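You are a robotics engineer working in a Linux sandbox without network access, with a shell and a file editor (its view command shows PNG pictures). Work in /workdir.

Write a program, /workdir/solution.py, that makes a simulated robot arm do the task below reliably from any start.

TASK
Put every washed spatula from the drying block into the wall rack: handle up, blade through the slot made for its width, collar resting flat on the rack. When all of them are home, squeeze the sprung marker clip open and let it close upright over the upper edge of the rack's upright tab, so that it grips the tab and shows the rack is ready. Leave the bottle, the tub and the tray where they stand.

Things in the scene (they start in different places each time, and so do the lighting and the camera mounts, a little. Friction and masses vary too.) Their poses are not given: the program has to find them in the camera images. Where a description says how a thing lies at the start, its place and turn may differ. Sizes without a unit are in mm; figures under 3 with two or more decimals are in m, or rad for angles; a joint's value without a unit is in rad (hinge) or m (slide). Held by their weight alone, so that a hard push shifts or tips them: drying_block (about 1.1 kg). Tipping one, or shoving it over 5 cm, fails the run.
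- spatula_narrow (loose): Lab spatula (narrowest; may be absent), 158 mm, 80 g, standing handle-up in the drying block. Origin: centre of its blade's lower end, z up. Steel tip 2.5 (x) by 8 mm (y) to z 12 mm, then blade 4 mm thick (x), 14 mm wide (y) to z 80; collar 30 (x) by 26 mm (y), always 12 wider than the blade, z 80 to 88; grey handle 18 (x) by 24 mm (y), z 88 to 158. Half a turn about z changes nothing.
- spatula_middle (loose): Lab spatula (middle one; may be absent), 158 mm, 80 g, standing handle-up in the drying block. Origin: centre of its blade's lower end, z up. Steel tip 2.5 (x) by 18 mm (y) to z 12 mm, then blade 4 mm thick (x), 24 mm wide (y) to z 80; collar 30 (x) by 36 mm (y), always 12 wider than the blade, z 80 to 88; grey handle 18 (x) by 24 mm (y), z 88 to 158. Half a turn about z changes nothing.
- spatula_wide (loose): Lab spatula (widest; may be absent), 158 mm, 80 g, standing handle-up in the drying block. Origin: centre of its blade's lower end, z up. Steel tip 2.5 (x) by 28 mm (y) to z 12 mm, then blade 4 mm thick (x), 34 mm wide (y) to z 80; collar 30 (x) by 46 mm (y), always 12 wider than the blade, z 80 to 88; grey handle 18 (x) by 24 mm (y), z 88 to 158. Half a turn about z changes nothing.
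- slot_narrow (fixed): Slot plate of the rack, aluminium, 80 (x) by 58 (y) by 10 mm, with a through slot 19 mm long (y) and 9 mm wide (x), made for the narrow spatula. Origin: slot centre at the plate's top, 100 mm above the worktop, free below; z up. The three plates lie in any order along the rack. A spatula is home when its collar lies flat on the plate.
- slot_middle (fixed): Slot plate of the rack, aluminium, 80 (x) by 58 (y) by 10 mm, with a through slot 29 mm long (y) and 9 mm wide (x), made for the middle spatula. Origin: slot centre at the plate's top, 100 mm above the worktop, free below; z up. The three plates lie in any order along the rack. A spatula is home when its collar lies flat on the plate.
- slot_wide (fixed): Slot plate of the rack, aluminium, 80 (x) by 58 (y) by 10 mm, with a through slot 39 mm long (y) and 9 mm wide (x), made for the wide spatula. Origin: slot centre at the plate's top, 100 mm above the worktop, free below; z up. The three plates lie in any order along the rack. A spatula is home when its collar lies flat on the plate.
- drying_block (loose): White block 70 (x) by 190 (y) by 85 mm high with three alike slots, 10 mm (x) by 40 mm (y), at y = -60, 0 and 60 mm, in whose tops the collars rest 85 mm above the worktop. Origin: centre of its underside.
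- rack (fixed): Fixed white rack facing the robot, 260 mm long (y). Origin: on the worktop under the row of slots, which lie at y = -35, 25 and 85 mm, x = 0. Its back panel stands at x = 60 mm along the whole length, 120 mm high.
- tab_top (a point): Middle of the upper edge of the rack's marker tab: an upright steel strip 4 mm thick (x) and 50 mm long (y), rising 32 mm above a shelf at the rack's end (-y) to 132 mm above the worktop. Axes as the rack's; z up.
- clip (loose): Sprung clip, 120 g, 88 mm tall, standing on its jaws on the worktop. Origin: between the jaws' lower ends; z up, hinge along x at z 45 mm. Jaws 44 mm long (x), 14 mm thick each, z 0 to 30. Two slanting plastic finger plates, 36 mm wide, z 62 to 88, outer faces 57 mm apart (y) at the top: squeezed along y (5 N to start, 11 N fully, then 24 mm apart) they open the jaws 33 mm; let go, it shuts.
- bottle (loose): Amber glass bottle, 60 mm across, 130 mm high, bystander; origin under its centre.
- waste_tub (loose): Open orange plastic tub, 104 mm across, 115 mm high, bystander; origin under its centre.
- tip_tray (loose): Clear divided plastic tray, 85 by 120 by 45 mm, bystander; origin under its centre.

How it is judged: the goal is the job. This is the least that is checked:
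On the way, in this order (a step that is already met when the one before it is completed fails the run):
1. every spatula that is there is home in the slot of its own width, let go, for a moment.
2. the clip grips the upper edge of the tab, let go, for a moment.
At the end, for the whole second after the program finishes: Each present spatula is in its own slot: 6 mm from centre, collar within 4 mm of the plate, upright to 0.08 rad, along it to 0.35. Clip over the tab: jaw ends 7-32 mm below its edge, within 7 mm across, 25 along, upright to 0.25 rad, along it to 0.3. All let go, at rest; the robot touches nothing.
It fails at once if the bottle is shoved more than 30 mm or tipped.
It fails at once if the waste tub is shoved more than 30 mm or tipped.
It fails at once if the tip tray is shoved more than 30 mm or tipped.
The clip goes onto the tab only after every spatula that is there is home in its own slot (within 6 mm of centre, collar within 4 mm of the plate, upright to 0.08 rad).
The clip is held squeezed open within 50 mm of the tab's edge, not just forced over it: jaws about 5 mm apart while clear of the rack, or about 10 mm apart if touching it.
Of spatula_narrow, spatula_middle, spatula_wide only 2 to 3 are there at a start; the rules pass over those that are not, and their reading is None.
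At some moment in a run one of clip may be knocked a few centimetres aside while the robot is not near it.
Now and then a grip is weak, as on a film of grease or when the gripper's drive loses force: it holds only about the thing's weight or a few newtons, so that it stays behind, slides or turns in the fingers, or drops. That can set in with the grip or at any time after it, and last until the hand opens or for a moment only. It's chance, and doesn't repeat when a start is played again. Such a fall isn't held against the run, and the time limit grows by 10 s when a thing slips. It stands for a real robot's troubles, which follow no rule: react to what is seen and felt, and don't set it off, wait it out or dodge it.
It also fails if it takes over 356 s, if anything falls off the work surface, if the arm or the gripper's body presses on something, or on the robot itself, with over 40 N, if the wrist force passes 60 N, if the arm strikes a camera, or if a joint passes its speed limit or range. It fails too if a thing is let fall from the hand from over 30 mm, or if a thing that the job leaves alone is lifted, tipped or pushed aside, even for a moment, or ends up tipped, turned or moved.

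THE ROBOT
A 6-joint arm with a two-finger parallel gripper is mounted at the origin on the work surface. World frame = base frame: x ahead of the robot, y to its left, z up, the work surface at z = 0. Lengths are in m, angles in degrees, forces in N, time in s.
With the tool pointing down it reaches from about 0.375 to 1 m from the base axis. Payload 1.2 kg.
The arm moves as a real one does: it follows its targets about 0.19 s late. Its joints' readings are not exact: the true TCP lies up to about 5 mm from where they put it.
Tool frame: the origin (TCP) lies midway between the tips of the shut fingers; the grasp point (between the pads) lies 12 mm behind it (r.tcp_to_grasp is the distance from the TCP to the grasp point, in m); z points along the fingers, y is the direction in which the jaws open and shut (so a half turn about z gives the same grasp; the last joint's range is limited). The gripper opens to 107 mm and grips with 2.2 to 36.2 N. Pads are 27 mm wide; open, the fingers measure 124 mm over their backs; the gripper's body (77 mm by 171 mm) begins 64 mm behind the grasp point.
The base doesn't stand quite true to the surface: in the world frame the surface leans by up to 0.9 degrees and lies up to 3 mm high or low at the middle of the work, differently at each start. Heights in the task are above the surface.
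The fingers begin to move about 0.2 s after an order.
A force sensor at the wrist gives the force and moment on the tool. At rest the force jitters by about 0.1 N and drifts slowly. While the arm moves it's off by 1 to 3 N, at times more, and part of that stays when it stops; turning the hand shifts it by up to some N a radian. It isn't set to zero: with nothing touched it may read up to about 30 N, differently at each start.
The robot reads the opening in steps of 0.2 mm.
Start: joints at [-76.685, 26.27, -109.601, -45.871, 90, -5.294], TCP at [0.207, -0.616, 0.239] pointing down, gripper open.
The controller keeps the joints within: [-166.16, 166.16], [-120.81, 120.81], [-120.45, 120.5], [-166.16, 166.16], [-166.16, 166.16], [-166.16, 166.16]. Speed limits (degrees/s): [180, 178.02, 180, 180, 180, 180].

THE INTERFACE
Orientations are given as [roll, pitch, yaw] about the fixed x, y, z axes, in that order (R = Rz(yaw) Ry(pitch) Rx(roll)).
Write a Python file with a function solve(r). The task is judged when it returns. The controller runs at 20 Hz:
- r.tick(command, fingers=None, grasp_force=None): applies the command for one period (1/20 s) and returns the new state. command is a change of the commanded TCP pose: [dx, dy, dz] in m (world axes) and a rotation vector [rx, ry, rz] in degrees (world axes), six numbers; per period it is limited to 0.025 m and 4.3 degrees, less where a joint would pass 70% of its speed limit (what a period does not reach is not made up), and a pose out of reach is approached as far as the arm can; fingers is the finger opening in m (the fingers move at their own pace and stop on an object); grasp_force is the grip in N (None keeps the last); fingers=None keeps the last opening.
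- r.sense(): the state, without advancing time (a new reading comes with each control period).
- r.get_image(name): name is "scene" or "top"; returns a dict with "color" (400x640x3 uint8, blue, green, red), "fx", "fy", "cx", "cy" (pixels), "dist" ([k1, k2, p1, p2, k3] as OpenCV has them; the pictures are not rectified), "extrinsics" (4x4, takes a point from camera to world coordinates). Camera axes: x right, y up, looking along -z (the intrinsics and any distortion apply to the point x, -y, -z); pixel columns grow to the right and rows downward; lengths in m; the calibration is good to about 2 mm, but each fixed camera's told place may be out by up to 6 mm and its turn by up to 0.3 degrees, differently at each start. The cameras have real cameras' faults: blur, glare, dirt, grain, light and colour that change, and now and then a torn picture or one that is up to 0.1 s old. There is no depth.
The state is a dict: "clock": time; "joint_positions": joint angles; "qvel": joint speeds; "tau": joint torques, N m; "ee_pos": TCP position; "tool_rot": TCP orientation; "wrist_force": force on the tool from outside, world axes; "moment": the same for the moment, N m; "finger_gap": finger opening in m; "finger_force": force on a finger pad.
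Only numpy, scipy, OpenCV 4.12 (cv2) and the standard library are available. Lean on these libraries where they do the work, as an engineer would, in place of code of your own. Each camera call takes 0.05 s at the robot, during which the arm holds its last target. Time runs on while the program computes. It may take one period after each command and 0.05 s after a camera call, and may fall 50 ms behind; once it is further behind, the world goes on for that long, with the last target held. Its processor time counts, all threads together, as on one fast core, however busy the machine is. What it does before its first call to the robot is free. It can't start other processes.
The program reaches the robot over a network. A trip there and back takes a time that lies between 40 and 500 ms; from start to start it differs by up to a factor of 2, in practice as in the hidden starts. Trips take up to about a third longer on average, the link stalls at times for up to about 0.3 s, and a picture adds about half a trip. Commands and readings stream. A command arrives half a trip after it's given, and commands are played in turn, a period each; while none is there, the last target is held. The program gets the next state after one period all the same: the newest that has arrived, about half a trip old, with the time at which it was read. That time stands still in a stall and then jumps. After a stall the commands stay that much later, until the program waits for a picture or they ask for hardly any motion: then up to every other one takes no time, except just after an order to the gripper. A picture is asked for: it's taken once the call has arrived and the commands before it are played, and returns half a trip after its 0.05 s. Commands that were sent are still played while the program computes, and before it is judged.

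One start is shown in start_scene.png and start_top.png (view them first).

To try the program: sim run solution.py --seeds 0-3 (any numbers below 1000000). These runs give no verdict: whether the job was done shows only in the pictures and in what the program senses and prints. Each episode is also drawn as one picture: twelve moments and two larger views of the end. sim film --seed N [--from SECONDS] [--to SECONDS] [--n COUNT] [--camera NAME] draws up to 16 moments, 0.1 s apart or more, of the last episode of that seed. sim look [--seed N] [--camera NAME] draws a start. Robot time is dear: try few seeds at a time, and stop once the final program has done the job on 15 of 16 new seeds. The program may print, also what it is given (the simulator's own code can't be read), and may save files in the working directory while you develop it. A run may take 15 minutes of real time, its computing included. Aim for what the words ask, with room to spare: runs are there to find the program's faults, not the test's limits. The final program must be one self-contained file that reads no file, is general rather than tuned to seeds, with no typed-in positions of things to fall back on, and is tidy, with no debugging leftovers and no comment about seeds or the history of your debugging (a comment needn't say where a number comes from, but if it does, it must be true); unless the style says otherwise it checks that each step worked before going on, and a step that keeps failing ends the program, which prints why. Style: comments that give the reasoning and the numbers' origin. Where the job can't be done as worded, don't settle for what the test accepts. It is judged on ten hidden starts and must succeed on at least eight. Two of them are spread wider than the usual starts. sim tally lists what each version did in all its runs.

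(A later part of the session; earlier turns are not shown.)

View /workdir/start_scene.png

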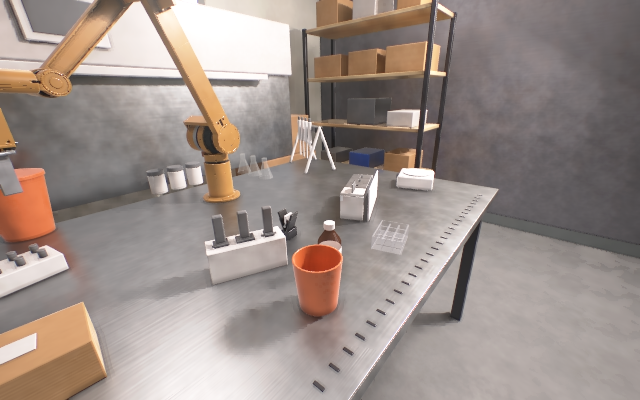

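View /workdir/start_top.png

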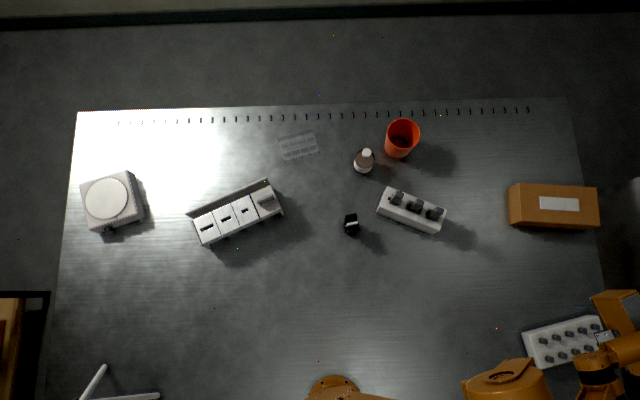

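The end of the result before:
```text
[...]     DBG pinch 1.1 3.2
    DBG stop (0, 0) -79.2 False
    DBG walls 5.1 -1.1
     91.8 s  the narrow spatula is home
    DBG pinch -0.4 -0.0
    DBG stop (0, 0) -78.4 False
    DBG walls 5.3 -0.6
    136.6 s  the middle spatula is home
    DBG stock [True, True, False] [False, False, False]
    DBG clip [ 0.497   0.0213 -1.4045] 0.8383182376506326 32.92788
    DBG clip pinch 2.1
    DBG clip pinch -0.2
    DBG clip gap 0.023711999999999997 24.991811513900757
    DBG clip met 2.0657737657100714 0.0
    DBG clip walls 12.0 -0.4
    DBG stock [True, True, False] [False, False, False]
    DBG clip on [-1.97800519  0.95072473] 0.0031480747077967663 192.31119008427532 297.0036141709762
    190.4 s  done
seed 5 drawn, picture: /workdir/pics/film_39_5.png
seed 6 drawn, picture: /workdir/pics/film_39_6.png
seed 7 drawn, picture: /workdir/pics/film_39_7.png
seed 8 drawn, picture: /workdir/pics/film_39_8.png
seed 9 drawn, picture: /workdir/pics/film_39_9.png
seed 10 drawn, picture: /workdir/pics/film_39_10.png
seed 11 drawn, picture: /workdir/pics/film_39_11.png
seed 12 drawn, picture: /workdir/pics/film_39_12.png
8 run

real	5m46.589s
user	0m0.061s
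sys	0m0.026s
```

```bash
cd /workdir; python3 pl.py 10 41 132; python3 - <<'E'
from dev import *
A=[]
for i,rk in zip(range(5,13),[(.563,.2614,.507),(.4977,.4179,.541),(.4722,.2839,.398),(.469,.2023,.6227),(.573,.306,.43),(.5904,.266,.598),(.564,.378,.417),(.5065,.3726,.552)]):
    L,I=pickle.load(open('data/run%d.pkl'%i,'rb')); p=np.array([rk[0]+.105*np.sin(rk[2]),rk[1]-.105*np.cos(rk[2]),.14]); col=[]
    for n in('scene','top'):
        S=[x[2] for x in I if x[1]==n][-3:]; im=np.mean([x['color'] for x in S],0); u,v=proj(S[0],p).round().astype(int); a=im[v-28:v+28,u-(24 if n=='scene' else 34):][:,:48]
        col.append(cv2.resize((255*(a/a.max())**.8).astype(np.uint8),None,fx=5,fy=5,interpolation=2))
    A.append(np.vstack(col))
cv2.imwrite('v1.png',np.hstack(A))
E
python3 - <<'E'
import pickle,numpy as np
np.set_printoptions(suppress=True,linewidth=200,precision=2)
L,I=pickle.load(open('/workdir/data/run10.pkl','rb'))
for s in L:
    if 82<s['clock']<86.5: print(round(s['clock'],2),s['ee_pos']*1e3,s['wrist_force'],s['moment'],s['cmd'][:3]*1e3)
E
```

View /workdir/v0.png

View /workdir/v1.png

```text
82.01 [542.64 338.87 143.79] [-1.28  7.01  5.66] [-0.74  1.04 -0.04] [ 0.   0.  -0.7]
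82.07 [542.63 338.85 142.97] [-1.58  6.75  5.98] [-0.76  1.07 -0.04] [ 0.   0.  -0.7]
82.12 [542.62 338.85 142.29] [-1.82  7.12  6.15] [-0.78  1.1  -0.04] [ 0.   0.  -0.7]
82.13 [542.62 338.84 142.04] [-1.95  6.9   5.88] [-0.79  1.11 -0.04] [ 0.   0.  -0.7]
82.18 [542.61 338.86 141.34] [-1.66  6.25  5.54] [-0.78  1.09 -0.04] [ 0.   0.  -0.7]
82.27 [542.61 338.85 140.18] [-2.05  6.66  5.65] [-0.83  1.17 -0.03] [ 0.   0.  -0.7]
82.27 [542.61 338.85 140.18] [-2.05  6.66  5.65] [-0.83  1.17 -0.03] [ 0.   0.  -0.7]
82.31 [542.62 338.85 139.61] [-2.01  6.59  5.81] [-0.84  1.19 -0.03] [ 0.   0.  -0.7]
82.4 [542.66 338.87 138.33] [-1.75  6.84  5.65] [-0.83  1.19 -0.04] [ 0.   0.  -0.7]
82.47 [542.63 338.85 137.39] [-2.47  7.24  6.06] [-0.84  1.2  -0.04] [ 0.   0.  -0.7]
82.51 [542.6  338.84 136.8 ] [-2.46  7.07  6.32] [-0.85  1.21 -0.04] [0. 0. 0.]
82.56 [542.61 338.84 136.12] [-2.39  6.25  6.46] [-0.84  1.21 -0.04] [0. 0. 0.]
82.61 [542.6  338.83 135.41] [-2.29  6.37  5.98] [-0.85  1.22 -0.04] [0. 0. 0.]
82.67 [542.58 338.82 134.6 ] [-2.36  6.45  6.12] [-0.85  1.23 -0.03] [0. 0. 0.]
82.72 [542.56 338.81 133.9 ] [-2.34  6.49  5.75] [-0.87  1.22 -0.04] [0. 0. 0.]
82.77 [542.55 338.83 133.21] [-2.46  6.64  5.86] [-0.87  1.23 -0.04] [0. 0. 0.]
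82.81 [542.56 338.81 132.7 ] [-2.62  6.52  5.9 ] [-0.86  1.22 -0.03] [0. 0. 0.]
82.86 [542.53 338.81 132.21] [-2.36  6.82  6.13] [-0.86  1.22 -0.03] [0. 0. 0.]
82.92 [542.52 338.81 131.84] [-2.16  6.71  5.96] [-0.86  1.21 -0.03] [0. 0. 0.]
82.94 [542.53 338.81 131.75] [-2.42  6.85  6.  ] [-0.86  1.22 -0.03] [0. 0. 0.]
82.94 [542.53 338.81 131.75] [-2.42  6.85  6.  ] [-0.86  1.22 -0.03] [0. 0. 0.]
83.01 [542.53 338.81 131.57] [-2.45  6.7   5.8 ] [-0.87  1.22 -0.04] [0. 0. 0.]
83.12 [542.53 338.8  131.49] [-2.37  6.77  6.05] [-0.87  1.23 -0.03] [ 0.   0.  -0.3]
83.17 [542.54 338.8  131.47] [-2.38  6.58  6.07] [-0.87  1.24 -0.03] [ 0.   0.  -0.3]
83.2 [542.52 338.81 131.45] [-2.39  6.71  6.04] [-0.87  1.23 -0.03] [ 0.   0.  -0.3]
83.27 [542.52 338.8  131.45] [-2.55  6.52  6.02] [-0.86  1.23 -0.03] [ 0.   0.  -0.3]
83.32 [542.51 338.8  131.44] [-2.33  6.55  6.19] [-0.87  1.22 -0.03] [ 0.   0.  -0.3]
83.34 [542.54 338.8  131.46] [-2.77  6.62  5.75] [-0.87  1.24 -0.03] [ 0.   0.  -0.3]
83.39 [542.53 338.8  131.42] [-2.57  6.52  5.94] [-0.88  1.25 -0.02] [ 0.   0.  -0.3]
83.43 [542.53 338.79 131.32] [-2.33  6.6   5.66] [-0.87  1.24 -0.03] [ 0.   0.  -0.3]
83.51 [542.53 338.78 131.02] [-2.92  6.72  6.18] [-0.87  1.24 -0.03] [ 0.   0.  -0.3]
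83.56 [542.52 338.79 130.78] [-2.75  6.53  6.22] [-0.87  1.24 -0.02] [ 0.   0.  -0.3]
83.61 [542.51 338.79 130.48] [-2.82  6.33  6.15] [-0.88  1.24 -0.03] [ 0.   0.  -0.3]
83.67 [542.51 338.8  130.16] [-2.57  6.26  5.91] [-0.88  1.24 -0.03] [ 0.   0.  -0.3]
83.72 [542.49 338.79 129.86] [-2.88  6.09  5.73] [-0.88  1.24 -0.03] [ 0.   0.  -0.3]
83.77 [542.5  338.79 129.57] [-2.91  6.59  5.78] [-0.88  1.24 -0.03] [ 0.   0.  -0.3]
83.8 [542.48 338.8  129.38] [-2.95  6.13  5.6 ] [-0.88  1.25 -0.02] [ 0.   0.  -0.3]
83.86 [542.48 338.78 129.04] [-2.77  6.15  6.02] [-0.88  1.25 -0.02] [ 0.   0.  -0.3]
83.91 [542.47 338.76 128.92] [-2.61  5.75  9.7 ] [-0.78  1.03 -0.06] [ 0.   0.  -0.3]
83.93 [542.48 338.76 128.93] [-2.76  5.73  9.7 ] [-0.8   1.05 -0.06] [ 0.   0.  -0.3]
83.98 [542.48 338.77 128.92] [-3.27  5.36 10.13] [-0.83  1.13 -0.05] [0.  0.  3.3]
84.04 [542.48 338.77 128.89] [-3.3   5.04 11.73] [-0.8   1.07 -0.07] [0.   0.   0.25]
84.11 [542.5  338.77 128.88] [-3.59  4.68 13.54] [-0.79  1.05 -0.08] [0.   0.   0.75]
84.16 [542.52 338.75 128.85] [-3.39  4.66 14.87] [-0.76  1.   -0.09] [0. 0. 1.]
84.21 [542.55 338.76 128.84] [-3.5   4.19 15.74] [-0.76  0.94 -0.11] [0.   0.   0.75]
84.22 [542.53 338.76 128.84] [-3.58  4.24 16.09] [-0.74  0.97 -0.1 ] [0.   0.   0.25]
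84.26 [542.53 338.75 128.84] [-3.89  4.09 15.79] [-0.75  0.99 -0.1 ] [0. 0. 0.]
84.36 [542.51 338.75 128.86] [-3.15  5.58 12.7 ] [-0.71  0.97 -0.09] [0. 0. 0.]
84.42 [542.51 338.73 128.9 ] [-2.27  6.22  8.56] [-0.73  1.04 -0.06] [0. 0. 0.]
84.47 [542.49 338.75 128.95] [-2.01  7.11  5.53] [-0.75  1.11 -0.04] [0. 0. 0.]
84.52 [542.49 338.74 129.06] [-1.52  7.67  3.74] [-0.76  1.09 -0.04] [0. 0. 0.]
84.57 [542.51 338.77 129.45] [-1.15  7.45  4.07] [-0.75  1.05 -0.05] [0. 0. 0.]
84.61 [542.53 338.77 129.9 ] [-1.16  7.49  4.14] [-0.78  1.09 -0.05] [0. 0. 0.]
84.66 [542.53 338.77 130.48] [-1.85  7.46  3.57] [-0.8   1.12 -0.04] [0. 0. 0.]
84.72 [542.55 338.79 131.06] [-2.06  7.33  3.68] [-0.83  1.16 -0.04] [0. 0. 0.]
84.76 [542.56 338.79 131.37] [-1.96  7.    3.44] [-0.85  1.18 -0.03] [0. 0. 0.]
84.81 [542.56 338.79 131.65] [-2.    7.14  3.95] [-0.87  1.22 -0.04] [0. 0. 0.]
84.85 [542.58 338.8  131.82] [-1.59  6.77  3.78] [-0.87  1.26 -0.03] [0. 0. 0.]
84.92 [542.58 338.79 131.98] [-2.1   6.85  4.07] [-0.9   1.28 -0.04] [0. 0. 0.]
84.97 [542.6  338.8  132.06] [-2.05  6.73  4.  ] [-0.89  1.26 -0.04] [0. 0. 0.]
85.0 [542.59 338.8  132.08] [-1.86  6.61  3.79] [-0.91  1.29 -0.04] [0. 0. 0.]
85.04 [542.6  338.81 132.1 ] [-1.88  6.79  3.91] [-0.91  1.29 -0.04] [0. 0. 0.]
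85.06 [542.6  338.79 132.11] [-2.14  6.61  3.71] [-0.91  1.29 -0.04] [0. 0. 0.]
85.11 [542.6  338.8  132.11] [-1.84  6.66  3.63] [-0.91  1.3  -0.04] [0. 0. 0.]
85.19 [542.6  338.79 132.1 ] [-2.1   6.44  3.8 ] [-0.92  1.29 -0.03] [0. 0. 0.]
85.24 [542.59 338.78 132.08] [-1.95  6.59  3.79] [-0.91  1.29 -0.03] [-0.2   0.29  0.  ]
85.3 [542.59 338.8  132.09] [-2.17  6.72  3.62] [-0.91  1.29 -0.04] [-0.2   0.29  0.  ]
85.36 [542.59 338.8  132.1 ] [-2.25  6.52  3.7 ] [-0.91  1.29 -0.04] [-0.2   0.29  0.  ]
85.41 [542.6  338.8  132.11] [-1.94  6.52  3.88] [-0.91  1.3  -0.04] [-0.2   0.29  0.  ]
85.47 [542.59 338.8  132.1 ] [-2.01  6.63  3.64] [-0.91  1.29 -0.04] [-0.2   0.29  0.  ]
85.52 [542.59 338.8  132.09] [-2.2   6.77  3.68] [-0.91  1.3  -0.04] [-0.2   0.29  0.  ]
85.57 [542.59 338.79 132.09] [-2.    6.64  3.96] [-0.91  1.29 -0.04] [-0.2   0.29  0.  ]
85.6 [542.6  338.8  132.09] [-1.67  6.62  3.61] [-0.91  1.29 -0.03] [-0.2   0.29  0.  ]
85.64 [542.58 338.8  132.08] [-2.01  6.42  4.09] [-0.98  1.25 -0.06] [-0.2   0.29  0.  ]
85.69 [542.58 338.82 132.1 ] [-1.51  6.21  4.16] [-1.03  1.18 -0.09] [-0.2   0.29  0.  ]
85.77 [542.48 338.96 132.19] [-1.25  5.73  4.16] [-1.11  1.16 -0.1 ] [-0.2   0.29  0.  ]
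85.82 [542.37 339.15 132.26] [-1.85  5.72  4.69] [-1.14  1.16 -0.11] [-0.2   0.29  0.  ]
85.87 [542.19 339.39 132.31] [-1.71  5.11  4.52] [-1.16  1.18 -0.11] [-0.2   0.29  0.  ]
85.92 [542.03 339.64 132.34] [-1.63  5.29  4.48] [-1.17  1.19 -0.12] [-0.2   0.29  0.  ]
85.95 [541.91 339.82 132.37] [-2.    5.25  4.38] [-1.19  1.2  -0.12] [ 2.45 -3.6   0.  ]
85.96 [541.88 339.85 132.37] [-1.99  5.15  4.4 ] [-1.19  1.2  -0.11] [ 0.02 -0.04  0.  ]
86.01 [541.69 340.14 132.39] [-1.82  5.4   4.88] [-1.19  1.22 -0.12] [ 0.07 -0.11  0.  ]
86.11 [541.42 340.56 132.42] [-1.14  4.76  4.64] [-1.33  1.04 -0.18] [ 0.1  -0.14  0.  ]
86.16 [541.39 340.61 132.43] [-0.51  4.22  4.68] [-1.43  0.93 -0.23] [ 0.07 -0.11  0.  ]
86.2 [541.36 340.63 132.45] [-0.26  3.91  4.63] [-1.47  0.89 -0.25] [ 0.02 -0.04  0.  ]
86.25 [541.39 340.59 132.43] [-0.96  4.99  4.4 ] [-1.31  1.06 -0.17] [ 0.2  -0.29  0.  ]
86.28 [541.43 340.56 132.45] [-1.75  5.87  3.41] [-1.17  1.27 -0.09] [ 0.2  -0.29  0.  ]
86.37 [541.56 340.4  132.5 ] [-3.1   7.75  4.41] [-0.75  1.48  0.04] [ 0.2  -0.29  0.  ]
86.4 [541.64 340.28 132.5 ] [-3.09  7.62  5.08] [-0.69  1.43  0.05] [ 0.2  -0.29  0.  ]
86.45 [541.79 340.03 132.5 ] [-3.19  7.52  4.94] [-0.69  1.41  0.03] [-2.06  3.03  0.  ]
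```

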